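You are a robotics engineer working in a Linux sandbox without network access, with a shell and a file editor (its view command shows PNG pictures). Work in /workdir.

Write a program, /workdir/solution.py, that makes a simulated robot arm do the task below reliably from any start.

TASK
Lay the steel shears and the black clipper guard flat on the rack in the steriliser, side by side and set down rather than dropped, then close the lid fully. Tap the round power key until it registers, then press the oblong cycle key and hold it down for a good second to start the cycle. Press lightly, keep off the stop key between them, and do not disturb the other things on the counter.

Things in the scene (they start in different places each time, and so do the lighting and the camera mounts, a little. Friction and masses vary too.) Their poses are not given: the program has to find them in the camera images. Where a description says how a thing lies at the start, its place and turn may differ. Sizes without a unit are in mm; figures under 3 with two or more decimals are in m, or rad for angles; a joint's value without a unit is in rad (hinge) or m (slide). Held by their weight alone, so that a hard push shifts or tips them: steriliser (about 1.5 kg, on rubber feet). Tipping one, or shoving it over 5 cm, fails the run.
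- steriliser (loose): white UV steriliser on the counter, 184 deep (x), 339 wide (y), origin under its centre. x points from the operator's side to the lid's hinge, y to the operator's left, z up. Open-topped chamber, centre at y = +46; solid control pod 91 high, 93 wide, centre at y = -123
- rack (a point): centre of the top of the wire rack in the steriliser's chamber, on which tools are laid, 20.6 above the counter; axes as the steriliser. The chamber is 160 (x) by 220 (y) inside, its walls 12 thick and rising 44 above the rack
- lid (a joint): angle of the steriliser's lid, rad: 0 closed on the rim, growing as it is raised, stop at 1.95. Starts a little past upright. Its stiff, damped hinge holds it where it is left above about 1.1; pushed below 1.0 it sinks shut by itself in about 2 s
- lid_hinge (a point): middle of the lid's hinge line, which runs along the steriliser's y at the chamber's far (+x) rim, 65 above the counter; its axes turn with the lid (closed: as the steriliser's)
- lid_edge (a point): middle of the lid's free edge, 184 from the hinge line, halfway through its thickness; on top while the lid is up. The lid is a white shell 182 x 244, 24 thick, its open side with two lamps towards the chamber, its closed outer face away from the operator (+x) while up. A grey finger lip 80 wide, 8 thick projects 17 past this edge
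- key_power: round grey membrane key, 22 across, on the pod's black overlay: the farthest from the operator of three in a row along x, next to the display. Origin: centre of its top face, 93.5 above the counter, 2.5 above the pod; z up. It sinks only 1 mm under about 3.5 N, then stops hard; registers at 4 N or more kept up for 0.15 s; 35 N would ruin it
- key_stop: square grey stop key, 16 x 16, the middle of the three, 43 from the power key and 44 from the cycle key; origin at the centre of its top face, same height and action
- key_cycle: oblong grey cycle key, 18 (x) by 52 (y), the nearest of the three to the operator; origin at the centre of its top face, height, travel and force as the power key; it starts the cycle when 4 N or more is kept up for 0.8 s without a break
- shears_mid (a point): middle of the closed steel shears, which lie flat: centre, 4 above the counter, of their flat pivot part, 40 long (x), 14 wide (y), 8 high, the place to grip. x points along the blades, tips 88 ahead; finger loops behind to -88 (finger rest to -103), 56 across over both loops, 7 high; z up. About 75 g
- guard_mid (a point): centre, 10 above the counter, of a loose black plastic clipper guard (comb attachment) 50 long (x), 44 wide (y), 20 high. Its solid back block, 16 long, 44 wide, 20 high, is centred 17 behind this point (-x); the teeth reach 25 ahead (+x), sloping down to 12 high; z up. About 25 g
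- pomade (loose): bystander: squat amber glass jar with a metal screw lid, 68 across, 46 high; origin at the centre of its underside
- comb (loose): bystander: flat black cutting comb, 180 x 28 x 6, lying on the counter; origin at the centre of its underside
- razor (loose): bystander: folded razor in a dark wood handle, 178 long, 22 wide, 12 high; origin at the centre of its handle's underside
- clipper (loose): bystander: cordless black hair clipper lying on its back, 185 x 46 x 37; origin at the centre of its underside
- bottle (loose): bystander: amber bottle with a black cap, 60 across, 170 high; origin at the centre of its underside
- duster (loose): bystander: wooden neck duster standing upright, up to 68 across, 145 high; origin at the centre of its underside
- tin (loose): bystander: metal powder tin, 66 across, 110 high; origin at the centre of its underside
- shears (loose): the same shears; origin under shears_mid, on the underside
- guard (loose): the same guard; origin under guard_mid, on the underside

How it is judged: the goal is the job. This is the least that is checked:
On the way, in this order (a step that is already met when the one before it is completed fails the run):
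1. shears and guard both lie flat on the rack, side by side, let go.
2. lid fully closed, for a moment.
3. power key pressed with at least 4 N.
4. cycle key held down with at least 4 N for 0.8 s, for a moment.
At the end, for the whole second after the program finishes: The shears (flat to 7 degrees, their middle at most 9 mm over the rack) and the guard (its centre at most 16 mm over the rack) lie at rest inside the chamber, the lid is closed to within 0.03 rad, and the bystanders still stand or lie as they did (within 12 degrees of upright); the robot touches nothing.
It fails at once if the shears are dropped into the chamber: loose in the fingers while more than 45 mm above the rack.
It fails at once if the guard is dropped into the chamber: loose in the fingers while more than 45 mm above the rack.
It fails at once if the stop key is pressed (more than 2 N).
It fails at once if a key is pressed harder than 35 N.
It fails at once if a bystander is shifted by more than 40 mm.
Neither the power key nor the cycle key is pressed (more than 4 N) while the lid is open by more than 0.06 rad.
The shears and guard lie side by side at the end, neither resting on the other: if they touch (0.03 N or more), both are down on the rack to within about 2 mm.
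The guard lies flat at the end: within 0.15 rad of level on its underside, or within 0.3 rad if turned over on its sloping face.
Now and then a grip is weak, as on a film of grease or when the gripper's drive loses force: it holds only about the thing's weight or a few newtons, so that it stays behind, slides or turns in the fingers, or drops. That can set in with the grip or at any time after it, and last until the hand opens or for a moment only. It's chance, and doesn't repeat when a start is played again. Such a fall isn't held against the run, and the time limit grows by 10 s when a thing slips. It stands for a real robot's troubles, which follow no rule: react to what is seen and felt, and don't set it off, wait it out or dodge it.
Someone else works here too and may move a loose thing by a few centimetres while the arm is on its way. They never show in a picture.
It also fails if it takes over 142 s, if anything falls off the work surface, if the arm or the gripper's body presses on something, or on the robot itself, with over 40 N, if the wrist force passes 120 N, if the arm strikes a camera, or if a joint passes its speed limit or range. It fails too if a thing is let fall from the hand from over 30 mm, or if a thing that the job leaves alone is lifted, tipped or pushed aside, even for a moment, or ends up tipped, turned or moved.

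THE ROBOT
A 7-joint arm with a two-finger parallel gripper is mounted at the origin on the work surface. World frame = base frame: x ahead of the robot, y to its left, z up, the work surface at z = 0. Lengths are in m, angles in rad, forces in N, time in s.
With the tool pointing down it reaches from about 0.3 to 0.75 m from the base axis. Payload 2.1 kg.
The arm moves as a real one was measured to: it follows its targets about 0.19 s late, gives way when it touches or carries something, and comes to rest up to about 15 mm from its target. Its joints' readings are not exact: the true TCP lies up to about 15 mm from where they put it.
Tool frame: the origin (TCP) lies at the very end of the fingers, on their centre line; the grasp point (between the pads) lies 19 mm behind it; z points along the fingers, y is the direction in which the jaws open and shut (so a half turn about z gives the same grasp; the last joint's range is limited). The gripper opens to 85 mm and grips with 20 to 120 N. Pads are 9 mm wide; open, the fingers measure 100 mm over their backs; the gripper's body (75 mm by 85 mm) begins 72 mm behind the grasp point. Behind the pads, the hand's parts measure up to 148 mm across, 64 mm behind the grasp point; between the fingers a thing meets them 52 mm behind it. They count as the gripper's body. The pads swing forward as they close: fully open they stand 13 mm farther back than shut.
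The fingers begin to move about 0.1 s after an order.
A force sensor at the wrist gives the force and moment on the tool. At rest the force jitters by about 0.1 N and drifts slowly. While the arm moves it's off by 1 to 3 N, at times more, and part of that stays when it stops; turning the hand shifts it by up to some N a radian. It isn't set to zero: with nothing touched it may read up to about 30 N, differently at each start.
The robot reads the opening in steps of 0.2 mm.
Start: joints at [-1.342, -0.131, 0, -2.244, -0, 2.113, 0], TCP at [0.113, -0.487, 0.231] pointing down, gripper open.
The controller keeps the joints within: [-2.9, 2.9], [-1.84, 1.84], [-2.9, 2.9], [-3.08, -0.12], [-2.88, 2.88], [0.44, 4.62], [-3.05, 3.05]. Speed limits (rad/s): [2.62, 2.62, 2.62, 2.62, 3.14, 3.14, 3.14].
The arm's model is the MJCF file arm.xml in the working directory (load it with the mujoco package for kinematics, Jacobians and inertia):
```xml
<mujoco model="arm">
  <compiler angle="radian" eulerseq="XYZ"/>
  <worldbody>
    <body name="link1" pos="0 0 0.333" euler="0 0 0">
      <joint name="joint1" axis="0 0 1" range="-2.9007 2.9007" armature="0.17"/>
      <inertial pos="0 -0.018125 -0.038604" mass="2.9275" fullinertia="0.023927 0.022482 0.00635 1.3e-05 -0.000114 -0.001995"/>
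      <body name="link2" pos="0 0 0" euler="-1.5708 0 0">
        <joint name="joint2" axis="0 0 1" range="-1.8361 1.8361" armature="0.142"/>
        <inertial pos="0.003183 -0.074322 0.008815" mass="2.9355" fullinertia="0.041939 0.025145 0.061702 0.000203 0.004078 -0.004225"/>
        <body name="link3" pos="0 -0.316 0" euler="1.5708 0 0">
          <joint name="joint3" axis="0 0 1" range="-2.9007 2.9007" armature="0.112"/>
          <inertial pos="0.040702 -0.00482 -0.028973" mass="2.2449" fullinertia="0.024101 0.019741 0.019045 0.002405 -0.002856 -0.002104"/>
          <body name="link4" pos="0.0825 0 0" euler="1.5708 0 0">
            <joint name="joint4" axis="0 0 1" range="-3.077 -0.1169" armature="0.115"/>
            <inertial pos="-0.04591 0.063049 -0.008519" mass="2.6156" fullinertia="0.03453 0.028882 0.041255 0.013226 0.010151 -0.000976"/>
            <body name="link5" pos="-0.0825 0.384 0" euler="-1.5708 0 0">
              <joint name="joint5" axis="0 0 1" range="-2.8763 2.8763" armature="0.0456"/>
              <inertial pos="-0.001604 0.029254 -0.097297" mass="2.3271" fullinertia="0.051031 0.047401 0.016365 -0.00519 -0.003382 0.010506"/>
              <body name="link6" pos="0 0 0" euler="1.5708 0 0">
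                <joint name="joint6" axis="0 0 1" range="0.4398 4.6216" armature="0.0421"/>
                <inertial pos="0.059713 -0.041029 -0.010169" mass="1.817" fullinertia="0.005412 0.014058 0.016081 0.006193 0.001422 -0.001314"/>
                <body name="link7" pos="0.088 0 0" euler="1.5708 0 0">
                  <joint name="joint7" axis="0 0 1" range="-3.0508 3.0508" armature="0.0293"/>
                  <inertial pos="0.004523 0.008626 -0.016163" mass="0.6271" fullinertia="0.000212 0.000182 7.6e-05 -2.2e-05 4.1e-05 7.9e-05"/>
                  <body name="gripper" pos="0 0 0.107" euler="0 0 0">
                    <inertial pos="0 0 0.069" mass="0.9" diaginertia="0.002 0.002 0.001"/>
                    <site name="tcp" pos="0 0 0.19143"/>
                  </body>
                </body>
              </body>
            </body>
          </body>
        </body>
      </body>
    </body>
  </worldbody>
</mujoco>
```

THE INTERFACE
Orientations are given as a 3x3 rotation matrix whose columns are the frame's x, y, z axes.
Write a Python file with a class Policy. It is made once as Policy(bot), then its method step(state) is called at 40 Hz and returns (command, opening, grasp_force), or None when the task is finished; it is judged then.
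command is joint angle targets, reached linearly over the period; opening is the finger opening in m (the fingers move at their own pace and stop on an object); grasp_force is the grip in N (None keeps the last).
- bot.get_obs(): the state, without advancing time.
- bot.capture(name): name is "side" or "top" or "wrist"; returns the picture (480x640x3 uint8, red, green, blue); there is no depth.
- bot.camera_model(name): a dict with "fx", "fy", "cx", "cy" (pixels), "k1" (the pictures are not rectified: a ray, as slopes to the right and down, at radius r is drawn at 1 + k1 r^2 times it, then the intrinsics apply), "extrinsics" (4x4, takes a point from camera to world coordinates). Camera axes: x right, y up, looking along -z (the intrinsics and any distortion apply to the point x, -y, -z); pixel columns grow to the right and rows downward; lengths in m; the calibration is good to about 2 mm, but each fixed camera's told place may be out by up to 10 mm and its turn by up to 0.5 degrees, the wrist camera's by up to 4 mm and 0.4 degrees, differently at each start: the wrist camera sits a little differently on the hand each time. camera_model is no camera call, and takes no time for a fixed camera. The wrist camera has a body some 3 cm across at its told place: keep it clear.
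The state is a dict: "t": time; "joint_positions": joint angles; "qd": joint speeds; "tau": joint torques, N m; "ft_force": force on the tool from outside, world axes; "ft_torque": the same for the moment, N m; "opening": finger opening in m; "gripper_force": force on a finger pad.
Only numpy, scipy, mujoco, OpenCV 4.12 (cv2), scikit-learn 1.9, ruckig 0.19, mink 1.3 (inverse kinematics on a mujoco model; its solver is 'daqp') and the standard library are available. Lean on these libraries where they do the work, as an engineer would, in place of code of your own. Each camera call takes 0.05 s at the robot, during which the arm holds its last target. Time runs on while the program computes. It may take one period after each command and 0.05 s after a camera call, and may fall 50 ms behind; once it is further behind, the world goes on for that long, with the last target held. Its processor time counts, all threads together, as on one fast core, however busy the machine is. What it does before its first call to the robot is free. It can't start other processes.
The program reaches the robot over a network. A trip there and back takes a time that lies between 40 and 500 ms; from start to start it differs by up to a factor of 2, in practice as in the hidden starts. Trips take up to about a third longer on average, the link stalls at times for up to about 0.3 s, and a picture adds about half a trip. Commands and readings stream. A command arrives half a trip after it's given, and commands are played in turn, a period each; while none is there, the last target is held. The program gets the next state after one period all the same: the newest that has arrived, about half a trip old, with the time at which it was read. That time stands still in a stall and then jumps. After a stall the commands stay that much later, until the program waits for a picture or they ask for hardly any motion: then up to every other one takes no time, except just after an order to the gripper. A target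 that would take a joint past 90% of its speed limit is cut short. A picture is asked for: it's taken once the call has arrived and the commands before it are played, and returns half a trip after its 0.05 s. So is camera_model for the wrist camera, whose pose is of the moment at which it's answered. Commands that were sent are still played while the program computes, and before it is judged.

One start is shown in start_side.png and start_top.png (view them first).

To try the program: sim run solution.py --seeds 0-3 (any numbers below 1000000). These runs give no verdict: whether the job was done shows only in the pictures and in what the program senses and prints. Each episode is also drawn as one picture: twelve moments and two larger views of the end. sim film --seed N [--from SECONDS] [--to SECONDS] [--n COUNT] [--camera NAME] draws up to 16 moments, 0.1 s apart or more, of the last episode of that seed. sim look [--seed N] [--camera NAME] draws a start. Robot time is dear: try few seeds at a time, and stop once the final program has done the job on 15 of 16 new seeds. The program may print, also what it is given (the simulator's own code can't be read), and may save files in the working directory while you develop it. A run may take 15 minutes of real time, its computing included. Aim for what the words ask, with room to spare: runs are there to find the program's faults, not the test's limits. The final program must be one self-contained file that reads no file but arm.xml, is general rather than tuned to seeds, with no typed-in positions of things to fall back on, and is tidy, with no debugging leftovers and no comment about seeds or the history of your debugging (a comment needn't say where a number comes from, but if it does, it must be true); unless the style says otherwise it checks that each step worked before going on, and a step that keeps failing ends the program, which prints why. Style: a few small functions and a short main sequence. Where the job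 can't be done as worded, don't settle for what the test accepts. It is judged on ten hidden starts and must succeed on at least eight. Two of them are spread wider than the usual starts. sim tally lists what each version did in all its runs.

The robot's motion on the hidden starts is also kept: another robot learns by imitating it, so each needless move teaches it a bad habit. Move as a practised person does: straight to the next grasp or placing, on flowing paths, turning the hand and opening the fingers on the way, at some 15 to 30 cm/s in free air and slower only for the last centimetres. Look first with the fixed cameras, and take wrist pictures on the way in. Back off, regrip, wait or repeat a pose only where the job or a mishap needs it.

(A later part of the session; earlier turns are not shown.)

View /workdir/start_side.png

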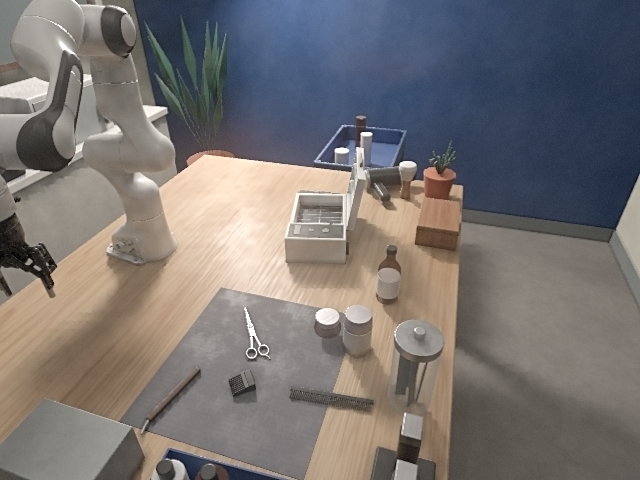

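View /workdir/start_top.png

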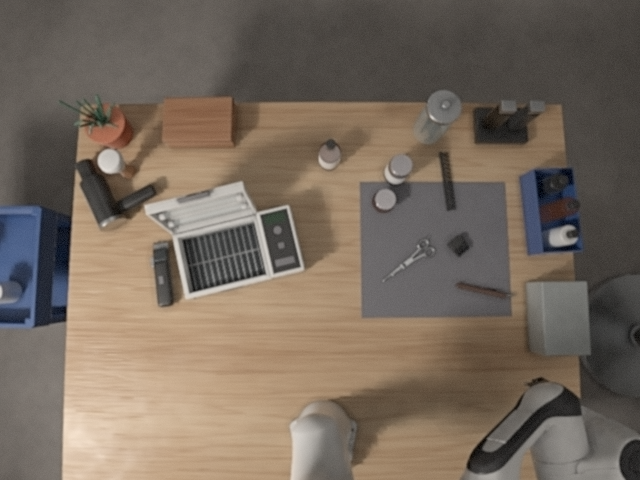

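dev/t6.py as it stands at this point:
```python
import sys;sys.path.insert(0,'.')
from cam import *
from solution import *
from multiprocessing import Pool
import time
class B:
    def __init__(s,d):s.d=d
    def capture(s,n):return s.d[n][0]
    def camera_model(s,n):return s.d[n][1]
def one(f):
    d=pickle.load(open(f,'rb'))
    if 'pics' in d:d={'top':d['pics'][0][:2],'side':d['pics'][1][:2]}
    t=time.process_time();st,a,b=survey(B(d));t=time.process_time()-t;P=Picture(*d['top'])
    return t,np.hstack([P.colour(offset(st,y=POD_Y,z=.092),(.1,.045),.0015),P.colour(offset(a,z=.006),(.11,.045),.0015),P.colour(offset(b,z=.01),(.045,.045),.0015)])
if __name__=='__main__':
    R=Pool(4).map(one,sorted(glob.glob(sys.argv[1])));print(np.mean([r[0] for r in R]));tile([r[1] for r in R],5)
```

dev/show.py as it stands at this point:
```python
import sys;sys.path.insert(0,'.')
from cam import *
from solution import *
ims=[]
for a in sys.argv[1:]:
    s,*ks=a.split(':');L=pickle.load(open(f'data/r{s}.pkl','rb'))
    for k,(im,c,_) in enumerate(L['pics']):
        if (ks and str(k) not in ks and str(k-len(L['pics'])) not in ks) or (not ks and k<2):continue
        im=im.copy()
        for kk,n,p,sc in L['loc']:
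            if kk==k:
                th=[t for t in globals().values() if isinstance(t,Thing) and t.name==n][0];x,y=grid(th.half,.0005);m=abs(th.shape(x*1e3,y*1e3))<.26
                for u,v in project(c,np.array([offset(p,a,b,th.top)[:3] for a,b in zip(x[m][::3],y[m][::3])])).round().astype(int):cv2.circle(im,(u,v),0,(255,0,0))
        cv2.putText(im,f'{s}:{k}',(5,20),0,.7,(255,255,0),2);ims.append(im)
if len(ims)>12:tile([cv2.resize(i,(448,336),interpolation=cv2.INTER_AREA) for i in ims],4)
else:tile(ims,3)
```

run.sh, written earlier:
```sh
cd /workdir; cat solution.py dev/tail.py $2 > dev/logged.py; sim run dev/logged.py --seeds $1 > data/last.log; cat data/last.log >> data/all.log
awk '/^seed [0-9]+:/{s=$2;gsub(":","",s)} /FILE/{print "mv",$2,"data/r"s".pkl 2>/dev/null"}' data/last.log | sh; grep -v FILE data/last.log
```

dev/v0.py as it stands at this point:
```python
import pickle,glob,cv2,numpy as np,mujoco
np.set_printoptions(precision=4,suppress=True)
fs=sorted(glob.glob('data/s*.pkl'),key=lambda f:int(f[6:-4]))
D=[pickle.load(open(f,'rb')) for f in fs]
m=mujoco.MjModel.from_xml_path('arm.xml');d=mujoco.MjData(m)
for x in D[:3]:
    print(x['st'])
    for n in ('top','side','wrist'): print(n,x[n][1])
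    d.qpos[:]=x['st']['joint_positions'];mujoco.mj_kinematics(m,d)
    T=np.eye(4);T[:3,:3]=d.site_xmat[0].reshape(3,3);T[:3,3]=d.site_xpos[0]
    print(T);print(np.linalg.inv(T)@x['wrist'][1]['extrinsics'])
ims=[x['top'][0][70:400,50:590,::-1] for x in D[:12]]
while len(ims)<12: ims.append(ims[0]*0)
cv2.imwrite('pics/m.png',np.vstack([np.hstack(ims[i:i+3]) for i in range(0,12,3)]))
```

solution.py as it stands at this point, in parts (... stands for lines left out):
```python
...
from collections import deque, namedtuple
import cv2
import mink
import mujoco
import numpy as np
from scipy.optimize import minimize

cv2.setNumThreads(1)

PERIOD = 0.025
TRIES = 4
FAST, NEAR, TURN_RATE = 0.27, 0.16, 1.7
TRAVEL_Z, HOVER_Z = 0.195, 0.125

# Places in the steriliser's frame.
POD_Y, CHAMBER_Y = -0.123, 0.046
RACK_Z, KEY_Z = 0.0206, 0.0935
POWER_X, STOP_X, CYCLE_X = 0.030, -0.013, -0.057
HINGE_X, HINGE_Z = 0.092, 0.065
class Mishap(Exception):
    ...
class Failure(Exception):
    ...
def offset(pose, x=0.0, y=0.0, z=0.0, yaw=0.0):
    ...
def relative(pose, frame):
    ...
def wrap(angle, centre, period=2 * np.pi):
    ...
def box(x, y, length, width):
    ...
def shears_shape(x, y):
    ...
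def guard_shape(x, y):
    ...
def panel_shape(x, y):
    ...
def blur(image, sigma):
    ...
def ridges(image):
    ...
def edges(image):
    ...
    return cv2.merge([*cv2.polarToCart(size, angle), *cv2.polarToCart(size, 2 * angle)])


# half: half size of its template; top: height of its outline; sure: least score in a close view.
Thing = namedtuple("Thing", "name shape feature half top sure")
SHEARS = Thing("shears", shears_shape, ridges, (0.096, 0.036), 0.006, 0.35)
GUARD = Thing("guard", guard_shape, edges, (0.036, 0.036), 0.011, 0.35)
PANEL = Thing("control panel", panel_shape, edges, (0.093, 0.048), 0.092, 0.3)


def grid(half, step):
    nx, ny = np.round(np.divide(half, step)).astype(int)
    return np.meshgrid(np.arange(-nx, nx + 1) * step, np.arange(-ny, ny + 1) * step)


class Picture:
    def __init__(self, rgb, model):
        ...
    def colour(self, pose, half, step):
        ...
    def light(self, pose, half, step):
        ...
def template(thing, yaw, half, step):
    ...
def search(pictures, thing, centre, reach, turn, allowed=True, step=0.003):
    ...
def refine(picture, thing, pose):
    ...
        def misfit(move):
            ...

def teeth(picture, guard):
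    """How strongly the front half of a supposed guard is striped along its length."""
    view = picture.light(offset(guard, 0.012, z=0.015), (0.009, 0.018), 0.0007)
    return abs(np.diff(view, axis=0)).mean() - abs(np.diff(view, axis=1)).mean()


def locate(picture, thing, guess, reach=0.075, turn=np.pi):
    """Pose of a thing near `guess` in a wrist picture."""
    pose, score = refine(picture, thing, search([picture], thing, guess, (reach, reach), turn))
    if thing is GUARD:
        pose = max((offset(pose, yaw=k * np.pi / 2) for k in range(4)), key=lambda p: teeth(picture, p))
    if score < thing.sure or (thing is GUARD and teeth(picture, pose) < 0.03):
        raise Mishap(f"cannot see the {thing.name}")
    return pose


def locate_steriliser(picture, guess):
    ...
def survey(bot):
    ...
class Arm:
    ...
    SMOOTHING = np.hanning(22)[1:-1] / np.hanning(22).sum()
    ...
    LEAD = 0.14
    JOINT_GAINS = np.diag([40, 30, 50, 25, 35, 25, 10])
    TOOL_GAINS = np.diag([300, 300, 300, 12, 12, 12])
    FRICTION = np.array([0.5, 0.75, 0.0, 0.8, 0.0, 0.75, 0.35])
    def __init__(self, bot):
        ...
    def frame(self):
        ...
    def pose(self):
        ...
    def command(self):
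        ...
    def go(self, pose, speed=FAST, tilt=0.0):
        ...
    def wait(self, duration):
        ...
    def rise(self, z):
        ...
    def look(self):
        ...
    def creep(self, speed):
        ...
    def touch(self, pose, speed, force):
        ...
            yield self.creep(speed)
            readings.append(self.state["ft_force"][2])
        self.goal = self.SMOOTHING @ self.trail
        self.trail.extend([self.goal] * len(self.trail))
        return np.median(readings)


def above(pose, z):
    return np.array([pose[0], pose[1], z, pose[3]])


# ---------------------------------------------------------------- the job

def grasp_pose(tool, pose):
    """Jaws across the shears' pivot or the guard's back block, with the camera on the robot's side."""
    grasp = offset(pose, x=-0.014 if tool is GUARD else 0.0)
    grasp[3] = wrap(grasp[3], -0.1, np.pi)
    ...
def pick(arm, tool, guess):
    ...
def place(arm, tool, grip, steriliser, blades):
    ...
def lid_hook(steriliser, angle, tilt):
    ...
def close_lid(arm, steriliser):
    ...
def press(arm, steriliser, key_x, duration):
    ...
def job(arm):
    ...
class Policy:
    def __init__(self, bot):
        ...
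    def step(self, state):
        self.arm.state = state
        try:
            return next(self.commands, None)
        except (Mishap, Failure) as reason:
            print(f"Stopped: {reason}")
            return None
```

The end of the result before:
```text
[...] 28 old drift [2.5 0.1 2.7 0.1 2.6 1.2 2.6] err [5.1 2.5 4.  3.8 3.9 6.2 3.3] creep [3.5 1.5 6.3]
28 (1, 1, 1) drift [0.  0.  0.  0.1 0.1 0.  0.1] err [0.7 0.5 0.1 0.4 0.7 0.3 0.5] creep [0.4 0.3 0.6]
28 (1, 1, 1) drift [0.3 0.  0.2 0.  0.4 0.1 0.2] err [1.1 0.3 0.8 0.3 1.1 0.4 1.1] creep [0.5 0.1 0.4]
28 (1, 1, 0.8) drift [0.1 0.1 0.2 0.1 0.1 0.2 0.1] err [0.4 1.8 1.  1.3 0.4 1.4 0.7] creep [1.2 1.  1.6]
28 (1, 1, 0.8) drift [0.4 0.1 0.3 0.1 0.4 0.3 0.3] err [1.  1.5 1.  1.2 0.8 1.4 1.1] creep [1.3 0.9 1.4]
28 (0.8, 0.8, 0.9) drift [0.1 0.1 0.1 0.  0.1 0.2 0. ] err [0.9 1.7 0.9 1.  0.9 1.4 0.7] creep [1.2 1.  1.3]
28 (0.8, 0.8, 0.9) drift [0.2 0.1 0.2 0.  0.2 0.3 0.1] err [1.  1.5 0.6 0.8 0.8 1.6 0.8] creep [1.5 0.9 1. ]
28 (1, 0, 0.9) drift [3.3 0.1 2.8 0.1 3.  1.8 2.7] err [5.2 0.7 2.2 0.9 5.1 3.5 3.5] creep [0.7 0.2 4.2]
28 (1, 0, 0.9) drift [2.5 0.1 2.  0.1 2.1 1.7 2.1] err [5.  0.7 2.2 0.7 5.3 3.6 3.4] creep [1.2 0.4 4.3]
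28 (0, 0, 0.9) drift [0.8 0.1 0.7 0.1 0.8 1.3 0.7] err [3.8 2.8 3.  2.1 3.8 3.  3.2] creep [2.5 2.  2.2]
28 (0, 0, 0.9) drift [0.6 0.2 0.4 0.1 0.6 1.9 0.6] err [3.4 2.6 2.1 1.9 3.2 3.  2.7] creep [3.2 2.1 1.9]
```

```bash
cd /workdir; cat > dev/ed.py <<'E'
s=open('solution.py').read()
a=s.index('def locate(picture')
s=s[:a]+'''def locate(picture, thing, guesses, reach=0.075, turn=np.pi):
    """Pose of a thing near one of the guesses in a wrist picture."""
    fits = [refine(picture, thing, search([picture], thing, guess, (reach, reach), turn)) for guess in guesses]
    if thing is GUARD:
        fits = [(max((offset(pose, yaw=k * np.pi / 2) for k in range(4)), key=lambda p: teeth(picture, p)), score)
                for pose, score in fits]
    pose, score = max(fits, key=lambda fit: fit[1])
    if score < thing.sure or (thing is GUARD and teeth(picture, pose) < 0.03):
        raise Mishap(f"cannot see the {thing.name}")
    return pose


def locate_steriliser(picture, guess):
    return offset(locate(picture, PANEL, [offset(guess, y=POD_Y)], turn=0.3), y=-POD_Y)


def guard_likeness(view):
    """Weights for a 3 mm view that favour colourless patches darker than everything around them."""
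    _, saturation, value = cv2.split(cv2.cvtColor(blur(view, 1.5), cv2.COLOR_RGB2HSV))
    ring = np.uint8(abs(np.hypot(*grid((0.048, 0.048), 0.003)) - 0.045) < 0.002)
    return (saturation < 65) * np.clip(cv2.erode(value, ring) / (value + np.float32(1)), 0.8, 1.4)


def survey(bot, shun=None):
    """Rough poses of the steriliser and of the tools on the counter, from the fixed cameras."""
    top, side = [Picture(bot.capture(name), bot.camera_model(name)) for name in ("top", "side")]
    centre, reach = (0.5, 0, 0, 0), (0.27, 0.6)  # the arm's workspace
    steriliser = offset(search([top], PANEL, centre, reach, 0.8), y=-POD_Y)
    x, y = grid(reach, 0.003)
    places = centre[0] + x + 1j * y
    local = (places - complex(*steriliser[:2])) * np.exp(-1j * steriliser[3])
    free = box(local.real - 0.08, local.imag - 0.02, 0.38, 0.4) > 0  # not hidden by it or its lid
    if shun is not None:
        free &= abs(places - complex(*shun[:2])) > 0.04
    return {"steriliser": steriliser,
            SHEARS: search([top, side], SHEARS, centre, reach, np.pi, free),
            GUARD: search([top, side], GUARD, centre, reach, np.pi / 4,
                          free * guard_likeness(top.colour(offset(centre, z=GUARD.top), reach, 0.003)))}


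# ---------------------------------------------------------------- moving

class Arm:
    """Follows straight legs, rounded into one another by a moving average.

    Its goals are poses with a fifth number, the fingers' forward tilt from straight down.
    """
    SMOOTHING = np.hanning(26)[1:-1] / np.hanning(26).sum()
    # The arm as springs and dampers at the joints and the tool, fitted to recorded motion.
    SPRINGS = np.diag([45, 39, 50, 18, 35, 45, 10]), np.diag([310] * 3 + [18] * 3)
    DAMPERS = np.diag([5.5, 8.1, 5, 5.1, 3, 5.2, 1.2]), np.diag([32] * 3 + [2.6] * 3)
    FRICTION = np.array([0.65, 1.0, 0.0, 0.78, 0.0, 1.1, 0.5])
    BIAS = np.array([0.07, 0.64, -0.07, -0.63, -0.09, -0.24, 0.0])

    def __init__(self, bot):
        model = mujoco.MjModel.from_xml_path("arm.xml")
        self.bot, self.state = bot, bot.get_obs()
        self.sensed = mink.Configuration(model)
        self.planned = mink.Configuration(model, self.state["joint_positions"])
        self.reach = mink.FrameTask("tcp", "site", 1.0, 0.5)
        self.posture = mink.PostureTask(model, [0, 0, 0.05, 0, 0, 0, 0])
        self.posture.set_target_from_configuration(self.planned)
        self.camera = bot.camera_model("wrist")
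        self.mount = np.linalg.inv(self.frame()) @ self.camera["extrinsics"]
        self.home = self.pose()
        self.halt(np.append(self.home, 0))
        self.opening, self.holding = 0.085, False

    def frame(self):
        self.sensed.update(self.state["joint_positions"])
        return self.sensed.get_transform_frame_to_world("tcp", "site").as_matrix()

    def pose(self):
        frame = self.frame()
        return np.append(frame[:3, 3], np.arctan2(frame[1, 0], frame[0, 0]))

    def halt(self, goal):
        self.goal, self.rates = goal, np.zeros(7)
        self.trail = deque([goal] * len(self.SMOOTHING), len(self.SMOOTHING))

    def command(self):
        """The next command. It leads the path by what inertia, damping and friction will take."""
        if self.holding and self.state["opening"] < 0.003:
            raise Mishap("it slipped from the fingers")
        self.trail.append(self.goal)
        *place, yaw, tilt = self.SMOOTHING @ self.trail
        rotation = mink.SO3.from_rpy_radians(np.pi, -tilt, yaw)
        self.reach.set_target(mink.SE3.from_rotation_and_translation(rotation, np.array(place)))
        rates = mink.solve_ik(self.planned, [self.reach, self.posture], PERIOD, "daqp", damping=1e-4)
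        self.planned.integrate_inplace(rates, PERIOD)
        jacobian = self.planned.get_frame_jacobian("tcp", "site")
        spring, damper = [joint + jacobian.T @ tool @ jacobian for joint, tool in (self.SPRINGS, self.DAMPERS)]
        torque = (self.planned.get_inertia_matrix() @ (rates - self.rates) / PERIOD
                  + damper @ rates + self.FRICTION * np.tanh(rates / 0.01))
        self.rates = rates
        return self.planned.q + np.linalg.solve(spring, 0.93 * torque - self.BIAS), self.opening, GRIP_FORCE

    def go(self, pose, speed=FAST, tilt=0.0):
        leg = np.append(pose, tilt) - self.goal
        duration = max(np.linalg.norm(leg[:3]) / speed, abs(leg[3:]).max() / TURN_RATE)
        for goal in np.linspace(self.goal, self.goal + leg, int(duration / PERIOD) + 2)[1:]:
            self.goal = goal
            yield self.command()

    def wait(self, duration):
        for _ in range(round(duration / PERIOD)):
            yield self.command()

    def rise(self, z):
        yield from self.go(above(self.goal, max(z, self.goal[2])))

    def look(self):
        """Finish the path and take a wrist picture."""
        yield from self.wait(0.65)
        rgb = self.bot.capture("wrist")
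        self.state = self.bot.get_obs()
        return Picture(rgb, {**self.camera, "extrinsics": self.frame() @ self.mount})

    def sink(self, speed):
        self.goal = self.goal - [0, 0, speed * PERIOD, 0, 0]
        return self.command()

    def touch(self, pose, speed, force):
        """Come down on a surface expected at `pose`. Returns the vertical force read in free air."""
        yield from self.go(offset(pose, z=0.004), NEAR)
        readings = [self.state["ft_force"][2]]
        while np.mean(readings[-3:]) < np.median(readings[:30]) + force:
            if self.goal[2] < pose[2] - 0.045:
                raise Mishap("felt no surface where one should be")
            yield self.sink(speed)
            readings.append(self.state["ft_force"][2])
        self.halt(self.SMOOTHING @ self.trail)
        return np.median(readings[:30])

    def close(self):
        """Shut the fingers and return the width of what they hold."""
        self.opening, deadline = 0.0, self.state["t"] + 1.8
        while self.state["gripper_force"] < GRIP_FORCE / 2 and self.state["t"] < deadline:
            yield self.command()
        yield from self.wait(0.05)
        return self.state["opening"]


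# ---------------------------------------------------------------- the job

def support(pose, steriliser):
    """Height over the counter of what lies under a place: the counter itself, the pod or the rack."""
    x, y = relative(pose, steriliser)[:2]
    return 0.0 if box(x, y, 0.184, 0.339) > 0 else KEY_Z if y < POD_Y + 0.047 else RACK_Z


def gap_to_shears(place, scene):
    return shears_shape(*1000 * relative(place, scene[SHEARS])[:2]) / 1000


def on_rack(tool, scene):
    """Whether the tool lies down inside the chamber, the guard beside the shears."""
    pose = relative(scene[tool], offset(scene["steriliser"], y=CHAMBER_Y, z=RACK_Z))
    ends = (-0.1, 0.088) if tool is SHEARS else (-0.022, 0.022)
    inside = all(box(*offset(pose, end)[:2], 0.16, 0.22) < 0.005 for end in ends)
    return inside and pose[2] < 0.014 and (tool is SHEARS or gap_to_shears(scene[GUARD], scene) > 0.027)


def grasp_pose(tool, pose):
    """Jaws across the shears' pivot or the guard's back block, with the camera on the robot's side."""
    grasp = offset(pose, x=-0.013 if tool is GUARD else 0.0)
    grasp[3] = wrap(grasp[3], -0.1, np.pi)
    return grasp


def approach(arm, scene, tool):
    """Fly in over the tool and take a close look at it."""
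    guess = scene[tool]
    hover = grasp_pose(tool, guess) if tool is SHEARS else np.append(guess[:3], 0.0)
    yield from arm.go(offset(hover, -0.02, z=HOVER_Z))
    scene[tool] = locate((yield from arm.look()), tool, [guess])


def find_again(arm, scene, tool):
    """Look widely around where the tool was last; failing that, clear the fixed cameras' view."""
    last, counter = scene[tool], scene["steriliser"][2]
    near = relative(last, scene["steriliser"])[1] > POD_Y - 0.1
    yield from arm.rise(counter + 0.15)
    yield from arm.go(offset(scene["steriliser"], 0.02, 0, 0.22) if near else [*last[:2], counter + 0.22, 0])
    try:
        guesses = [above(last, counter + level) for level in ((0, RACK_Z, 0.05, KEY_Z) if near else (0,))]
        pose = locate((yield from arm.look()), tool, guesses, reach=0.15)
        scene[tool] = pose if tool is SHEARS else above(pose, counter + support(pose, scene["steriliser"]))
    except Mishap:
        yield from arm.go(arm.home)
        scene[tool] = above(survey(arm.bot, shun=last)[tool], counter)


def pick(arm, scene, tool):
    """Grip the tool. Returns the hand's pose in the tool's frame."""
    pose = scene[tool]
    grasp = grasp_pose(tool, pose)
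    grasp[3] = wrap(grasp[3], np.clip(arm.goal[3], -0.4, 0.2), np.pi)
    level = support(pose, scene["steriliser"])
    yield from arm.go(offset(grasp, z=0.07), NEAR)
    if tool is SHEARS:
        # They are too thin to trust the camera with their height. Open, the fingers are 2 mm shorter.
        floor = scene["steriliser"][2] + level if level else pose[2]
        yield from arm.touch(above(grasp, floor - 0.002), CREEP, 2.5)
        pose[2] = arm.pose()[2] + 0.002
        yield from arm.go(above(grasp, pose[2] + 0.001))
        if not level and not support(scene[GUARD], scene["steriliser"]):
            scene[GUARD][2] = scene["steriliser"][2] = pose[2]
    else:
        yield from arm.go(offset(grasp, z=0.003), NEAR)
    yield from arm.wait(0.35)
    width = yield from arm.close()
    if abs(width - GRIPPED_WIDTH[tool]) > 0.0045:
        raise Mishap(f"the fingers closed to {1000 * width:.0f} mm")
    arm.holding = True
    return relative(arm.pose(), pose)


def rack_spot(scene, tool, grip):
    """Where the hand sets the tool down: the shears lengthwise in front, the guard well clear of them."""
    rack = offset(scene["steriliser"], y=CHAMBER_Y, z=RACK_Z)
    if tool is SHEARS:
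        return offset(offset(rack, SHEARS_X, yaw=wrap(np.pi / 2, np.pi / 2 - grip[3], np.pi)), 0.0075)
    spots = [offset(rack, x, y, yaw=wrap(0, -grip[3], np.pi)) for x in (0.026, -0.042) for y in (-0.04, 0.04)]
    return max(spots, key=lambda spot: gap_to_shears(spot, scene))


def place(arm, scene, tool, grip):
    """Carry the tool to the chamber, feel it down onto the rack and let go."""
    view = offset(scene["steriliser"], *((SHEARS_X, -0.02, TRAVEL_Z, np.pi / 2) if tool is SHEARS
                                         else (0.02, 0.01, TRAVEL_Z)))
    yield from arm.rise(scene[tool][2] + 0.11)
    yield from arm.go(above(0.85 * arm.goal[:4] + 0.15 * view, view[2]))
    yield from arm.go(view)
    picture = yield from arm.look()
    shears = relative(scene[SHEARS], scene["steriliser"])
    scene["steriliser"] = locate_steriliser(picture, scene["steriliser"])
    scene[SHEARS] = offset(scene["steriliser"], *shears)
    spot = rack_spot(scene, tool, grip)
    hand = offset(spot, *grip[:3])
    hand[3] = wrap(hand[3], view[3], np.pi)
    yield from arm.go(offset(hand, z=0.1), NEAR)
    yield from arm.touch(hand, CREEP, 2.5)
    if arm.pose()[2] > hand[2] + 0.02:
        yield from arm.touch(hand, CREEP, 2.5)
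    yield from arm.go(above(hand, arm.pose()[2]))
    yield from arm.wait(0.15)
    arm.opening, arm.holding = GRIPPED_WIDTH[tool] + 0.02, False
    yield from arm.wait(0.25)
    scene[tool] = spot
    yield from arm.rise(spot[2] + 0.13)


def transfer(arm, scene, tool, again):
    arm.opening = GRIPPED_WIDTH[tool] + 0.028
    if again:
        yield from find_again(arm, scene, tool)
    if not on_rack(tool, scene):
        yield from approach(arm, scene, tool)
        grip = yield from pick(arm, scene, tool)
        try:
            yield from place(arm, scene, tool, grip)
        except Mishap:
            scene[tool], arm.holding = arm.pose(), False
            raise


def load_tools(arm, scene, again):
    for tool in (SHEARS, GUARD):
        yield from persist(f"moving the {tool.name}", transfer, arm, scene, tool)
    yield from arm.go(offset(scene["steriliser"], 0.03, 0.01, TRAVEL_Z))
    picture = yield from arm.look()
    scene["steriliser"] = locate_steriliser(picture, scene["steriliser"])
    for tool in (SHEARS, GUARD):
        try:
            locate(picture, tool, [scene[tool]], reach=0.02, turn=0.2)
        except Mishap as e:
            print(e)


def lid_hook(steriliser, angle):
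    """Pose in which the shut fingers reach over the lid's edge onto its outer face, beside the lip."""
    radius = np.interp(angle, (0.5, 1.2), (0.155, 0.184))
    x = HINGE_X - radius * np.cos(angle) + 0.024 * np.sin(angle)
    z = HINGE_Z + radius * np.sin(angle) + 0.024 * np.cos(angle)
    return offset(steriliser, x + 0.014, -0.025, z - 0.023)


def close_lid(arm, scene, again):
    """Reach over the lid, draw it down and see that it has sunk shut."""
    steriliser, tilt = scene["steriliser"], 0.35
    arm.opening = 0.0
    yield from arm.go(offset(steriliser, 0.06, -0.01, 0.3), tilt=tilt / 3)
    yield from arm.go(above(lid_hook(steriliser, 2.03), steriliser[2] + 0.29), tilt=tilt)
    for angle in np.linspace(2.03, 0.5, 16):
        yield from arm.go(lid_hook(steriliser, angle), NEAR, min(tilt, angle / 4))
    yield from arm.go(offset(steriliser, 0.01, -0.06, TRAVEL_Z), NEAR)
    picture = yield from arm.look()
    scene["steriliser"] = locate_steriliser(picture, steriliser)


def press(arm, scene, key_x, duration, again):
    """Press a key until the wrist has felt enough force for `duration` without a break."""
    key = offset(scene["steriliser"], key_x, POD_Y, KEY_Z)
    yield from arm.rise(key[2] + 0.025)
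    yield from arm.go(offset(key, z=0.03), NEAR)
    free = yield from arm.touch(key, KEY_CREEP, KEY_FORCE)
    miss = np.linalg.norm((arm.pose() - key)[:2])
    since = arm.state["t"]
    while arm.state["t"] < since + duration:
        if miss > 0.008 or arm.goal[2] < key[2] - 0.03:
            raise Mishap("the fingers did not bear on the key")
        slack = arm.state["ft_force"][2] < free + KEY_FORCE
        since = arm.state["t"] if slack else since
        yield arm.sink(KEY_CREEP if slack else 0.0)


def persist(name, step, *args):
    for attempt in range(TRIES):
        try:
            return (yield from step(*args, again=attempt > 0))
        except Mishap as reason:
            print(f"{name}: {reason}")
    raise Failure(f"{name} failed {TRIES} times")


def job(arm):
    scene = survey(arm.bot)
    yield from persist("loading the tools", load_tools, arm, scene)
    yield from persist("closing the lid", close_lid, arm, scene)
    yield from persist("tapping the power key", press, arm, scene, POWER_X, 0.15)
    yield from persist("holding the cycle key", press, arm, scene, CYCLE_X, 0.9)
    yield from arm.rise(scene["steriliser"][2] + 0.15)
    yield from arm.wait(0.6)


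'''+s[s.index('class Policy'):].replace('(Mishap, Failure)','Failure')
s=s.replace('''FAST, NEAR, TURN_RATE = 0.27, 0.16, 1.7
TRAVEL_Z, HOVER_Z = 0.195, 0.125''','''FAST, NEAR, CREEP, KEY_CREEP, TURN_RATE = 0.27, 0.17, 0.018, 0.013, 1.7
TRAVEL_Z, HOVER_Z = 0.2, 0.125
GRIP_FORCE, KEY_FORCE = 50.0, 5.0''').replace('''def wrap(''','''def above(pose, z):
    return np.array([pose[0], pose[1], z, pose[3]])


def wrap(''').replace('''0.092, 0.3)
''','''0.092, 0.3)
GRIPPED_WIDTH = {SHEARS: 0.0115, GUARD: 0.042}  # as read with the pads squeezed
''')
open('solution.py','w').write(s)
E
python dev/ed.py; python dev/t6.py 'data/s*.pkl'; cp pics/m.png pics/m2.png; sh dev/run.sh 1-6; python dev/show.py 1 2 3 4
```

View /workdir/pics/m2.png

View /workdir/pics/m.png

```text
seed 1: ran (10.43 s, 0.9 s of it while the program computed)
  peaks (forces smoothed over 0.04 s; joint_speed as a share of its limit): {'wrist_N': 7.79, 'joint_speed': 0.21}
  printed:
    5.5 see shears [ 0.5847 -0.3125  0.0091 -0.1459] 0.93
    7.5 touch err [-0.8  0.8  0.9  2.8]
    Traceback (most recent call last):
      File "/workdir/dev/logged.py", line 547, in step
        try:r=_P.step(s,st)
              ~~~~~~~^^^^^^
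      File "/workdir/dev/logged.py", line 524, in step
        return next(self.commands, None)
      File "/workdir/dev/logged.py", line 508, in job
        yield from persist("loading the tools", load_tools, arm, scene)
      File "/workdir/dev/logged.py", line 500, in persist
        return (yield from step(*args, again=attempt > 0))
                ^^^^^^^^^^^^^^^^^^^^^^^^^^^^^^^^^^^^^^^^^
      File "/workdir/dev/logged.py", line 449, in load_tools
        yield from persist(f"moving the {tool.name}", transfer, arm, scene, tool)
      File "/workdir/dev/logged.py", line 500, in persist
        return (yield from step(*args, again=attempt > 0))
                ^^^^^^^^^^^^^^^^^^^^^^^^^^^^^^^^^^^^^^^^^
      File "/workdir/dev/logged.py", line 441, in transfer
        yield from place(arm, scene, tool, grip)
      File "/workdir/dev/logged.py", line 409, in place
        view = offset(scene["steriliser"], *((SHEARS_X, -0.02, TRAVEL_Z, np.pi / 2) if tool is SHEARS
                                              ^^^^^^^^
    NameError: name 'SHEARS_X' is not defined. Did you mean: 'SHEARS'?
seed 2: ran (9.92 s, 0.91 s of it while the program computed)
  peaks (forces smoothed over 0.04 s; joint_speed as a share of its limit): {'wrist_N': 12.18, 'joint_speed': 0.3}; upsets: ['shears was moved 19 mm at 4.3 s']
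  printed:
    5.4 see shears [ 0.6048 -0.407   0.0057 -2.4263] 0.76
    7.1 touch err [-0.5  2.6  5.4  2.8]
    Traceback (most recent call last):
      File "/workdir/dev/logged.py", line 547, in step
        try:r=_P.step(s,st)
              ~~~~~~~^^^^^^
      File "/workdir/dev/logged.py", line 524, in step
        return next(self.commands, None)
      File "/workdir/dev/logged.py", line 508, in job
        yield from persist("loading the tools", load_tools, arm, scene)
      File "/workdir/dev/logged.py", line 500, in persist
        return (yield from step(*args, again=attempt > 0))
                ^^^^^^^^^^^^^^^^^^^^^^^^^^^^^^^^^^^^^^^^^
      File "/workdir/dev/logged.py", line 449, in load_tools
        yield from persist(f"moving the {tool.name}", transfer, arm, scene, tool)
      File "/workdir/dev/logged.py", line 500, in persist
        return (yield from step(*args, again=attempt > 0))
                ^^^^^^^^^^^^^^^^^^^^^^^^^^^^^^^^^^^^^^^^^
      File "/workdir/dev/logged.py", line 441, in transfer
        yield from place(arm, scene, tool, grip)
      File "/workdir/dev/logged.py", line 409, in place
        view = offset(scene["steriliser"], *((SHEARS_X, -0.02, TRAVEL_Z, np.pi / 2) if tool is SHEARS
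                                              ^^^^^^^^
    NameError: name 'SHEARS_X' is not defined. Did you mean: 'SHEARS'?
seed 3: ran (9.14 s, 0.9 s of it while the program computed)
  peaks (forces smoothed over 0.04 s; joint_speed as a share of its limit): {'wrist_N': 9.42, 'joint_speed': 0.2}; upsets: ['shears was moved 25 mm at 3.3 s']
  printed:
    4.6 see shears [ 0.4044 -0.3319  0.0058  2.9941] 0.83
    6.3 touch err [0.2 1.5 1.8 5.1]
    Traceback (most recent call last):
      File "/workdir/dev/logged.py", line 547, in step
        try:r=_P.step(s,st)
              ~~~~~~~^^^^^^
      File "/workdir/dev/logged.py", line 524, in step
        return next(self.commands, None)
      File "/workdir/dev/logged.py", line 508, in job
        yield from persist("loading the tools", load_tools, arm, scene)
      File "/workdir/dev/logged.py", line 500, in persist
        return (yield from step(*args, again=attempt > 0))
                ^^^^^^^^^^^^^^^^^^^^^^^^^^^^^^^^^^^^^^^^^
      File "/workdir/dev/logged.py", line 449, in load_tools
        yield from persist(f"moving the {tool.name}", transfer, arm, scene, tool)
      File "/workdir/dev/logged.py", line 500, in persist
        return (yield from step(*args, again=attempt > 0))
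                ^^^^^^^^^^^^^^^^^^^^^^^^^^^^^^^^^^^^^^^^^
      File "/workdir/dev/logged.py", line 441, in transfer
        yield from place(arm, scene, tool, grip)
      File "/workdir/dev/logged.py", line 409, in place
        view = offset(scene["steriliser"], *((SHEARS_X, -0.02, TRAVEL_Z, np.pi / 2) if tool is SHEARS
                                              ^^^^^^^^
    NameError: name 'SHEARS_X' is not defined. Did you mean: 'SHEARS'?
seed 4: ran (10.99 s, 0.91 s of it while the program computed)
  peaks (forces smoothed over 0.04 s; joint_speed as a share of its limit): {'wrist_N': 17.17, 'joint_speed': 0.42}
  printed:
    5.9 see shears [ 0.4883 -0.3644  0.0003 -1.7281] 0.82
    7.7 touch err [-0.7  0.6  8.4  2.6]
    Traceback (most recent call last):
      File "/workdir/dev/logged.py", line 547, in step
        try:r=_P.step(s,st)
              ~~~~~~~^^^^^^
      File "/workdir/dev/logged.py", line 524, in step
        return next(self.commands, None)
      File "/workdir/dev/logged.py", line 508, in job
        yield from persist("loading the tools", load_tools, arm, scene)
      File "/workdir/dev/logged.py", line 500, in persist
        return (yield from step(*args, again=attempt > 0))
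                ^^^^^^^^^^^^^^^^^^^^^^^^^^^^^^^^^^^^^^^^^
      File "/workdir/dev/logged.py", line 449, in load_tools
        yield from persist(f"moving the {tool.name}", transfer, arm, scene, tool)
      File "/workdir/dev/logged.py", line 500, in persist
        return (yield from step(*args, again=attempt > 0))
                ^^^^^^^^^^^^^^^^^^^^^^^^^^^^^^^^^^^^^^^^^
      File "/workdir/dev/logged.py", line 441, in transfer
        yield from place(arm, scene, tool, grip)
      File "/workdir/dev/logged.py", line 409, in place
        view = offset(scene["steriliser"], *((SHEARS_X, -0.02, TRAVEL_Z, np.pi / 2) if tool is SHEARS
                                              ^^^^^^^^
    NameError: name 'SHEARS_X' is not defined. Did you mean: 'SHEARS'?
seed 5: ran (9.77 s, 1.02 s of it while the program computed)
  peaks (forces smoothed over 0.04 s; joint_speed as a share of its limit): {'wrist_N': 18.24, 'joint_speed': 0.26}
  printed:
    5.2 see shears [ 0.5023 -0.2907  0.0014 -2.4199] 0.73
    6.8 touch err [-0.6  1.8  6.7  2.4]
    Traceback (most recent call last):
      File "/workdir/dev/logged.py", line 547, in step
        try:r=_P.step(s,st)
              ~~~~~~~^^^^^^
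      File "/workdir/dev/logged.py", line 524, in step
        return next(self.commands, None)
      File "/workdir/dev/logged.py", line 508, in job
        yield from persist("loading the tools", load_tools, arm, scene)
      File "/workdir/dev/logged.py", line 500, in persist
        return (yield from step(*args, again=attempt > 0))
                ^^^^^^^^^^^^^^^^^^^^^^^^^^^^^^^^^^^^^^^^^
      File "/workdir/dev/logged.py", line 449, in load_tools
        yield from persist(f"moving the {tool.name}", transfer, arm, scene, tool)
      File "/workdir/dev/logged.py", line 500, in persist
        return (yield from step(*args, again=attempt > 0))
                ^^^^^^^^^^^^^^^^^^^^^^^^^^^^^^^^^^^^^^^^^
      File "/workdir/dev/logged.py", line 441, in transfer
        yield from place(arm, scene, tool, grip)
      File "/workdir/dev/logged.py", line 409, in place
        view = offset(scene["steriliser"], *((SHEARS_X, -0.02, TRAVEL_Z, np.pi / 2) if tool is SHEARS
                                              ^^^^^^^^
    NameError: name 'SHEARS_X' is not defined. Did you mean: 'SHEARS'?
seed 6: ran (9.01 s, 0.94 s of it while the program computed)
  peaks (forces smoothed over 0.04 s; joint_speed as a share of its limit): {'wrist_N': 11.66, 'joint_speed': 0.33}
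  printed:
    4.6 see shears [ 0.4266 -0.3838  0.0053 -2.64  ] 0.85
    6.3 touch err [-1.3  1.   3.2  1.7]
    Traceback (most recent call last):
      File "/workdir/dev/logged.py", line 547, in step
        try:r=_P.step(s,st)
              ~~~~~~~^^^^^^
      File "/workdir/dev/logged.py", line 524, in step
        return next(self.commands, None)
      File "/workdir/dev/logged.py", line 508, in job
        yield from persist("loading the tools", load_tools, arm, scene)
      File "/workdir/dev/logged.py", line 500, in persist
        return (yield from step(*args, again=attempt > 0))
                ^^^^^^^^^^^^^^^^^^^^^^^^^^^^^^^^^^^^^^^^^
      File "/workdir/dev/logged.py", line 449, in load_tools
        yield from persist(f"moving the {tool.name}", transfer, arm, scene, tool)
      File "/workdir/dev/logged.py", line 500, in persist
        return (yield from step(*args, again=attempt > 0))
                ^^^^^^^^^^^^^^^^^^^^^^^^^^^^^^^^^^^^^^^^^
      File "/workdir/dev/logged.py", line 441, in transfer
        yield from place(arm, scene, tool, grip)
      File "/workdir/dev/logged.py", line 409, in place
        view = offset(scene["steriliser"], *((SHEARS_X, -0.02, TRAVEL_Z, np.pi / 2) if tool is SHEARS
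                                              ^^^^^^^^
    NameError: name 'SHEARS_X' is not defined. Did you mean: 'SHEARS'?
seed 1 drawn, picture: /workdir/pics/film_54_1.png
seed 2 drawn, picture: /workdir/pics/film_54_2.png
seed 3 drawn, picture: /workdir/pics/film_54_3.png
seed 4 drawn, picture: /workdir/pics/film_54_4.png
seed 5 drawn, picture: /workdir/pics/film_54_5.png
seed 6 drawn, picture: /workdir/pics/film_54_6.png
6 run
multiprocessing.pool.RemoteTraceback: 
"""
Traceback (most recent call last):
  File "/workdir/dev/t6.py", line 14, in one
    return t,np.hstack([P.colour(offset(st,y=POD_Y,z=.092),(.1,.045),.0015),P.colour(offset(a,z=.006),(.11,.045),.0015),P.colour(offset(b,z=.01),(.045,.045),.0015)])
                                 ~~~~~~^^^^^^^^^^^^^^^^^^^
  File "/workdir/solution.py", line 39, in offset
    c, s = np.cos(pose[3]), np.sin(pose[3])
           ~~~~~~^^^^^^^^^
TypeError: ufunc 'cos' not supported for the input types, and the inputs could not be safely coerced to any supported types according to the casting rule ''safe''
"""

The above exception was the direct cause of the following exception:

Traceback (most recent call last):
  File "/workdir/dev/t6.py", line 16, in <module>
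    R=Pool(4).map(one,sorted(glob.glob(sys.argv[1])));print(np.mean([r[0] for r in R]));tile([r[1] for r in R],5)
TypeError: ufunc 'cos' not supported for the input types, and the inputs could not be safely coerced to any supported types according to the casting rule ''safe''
```

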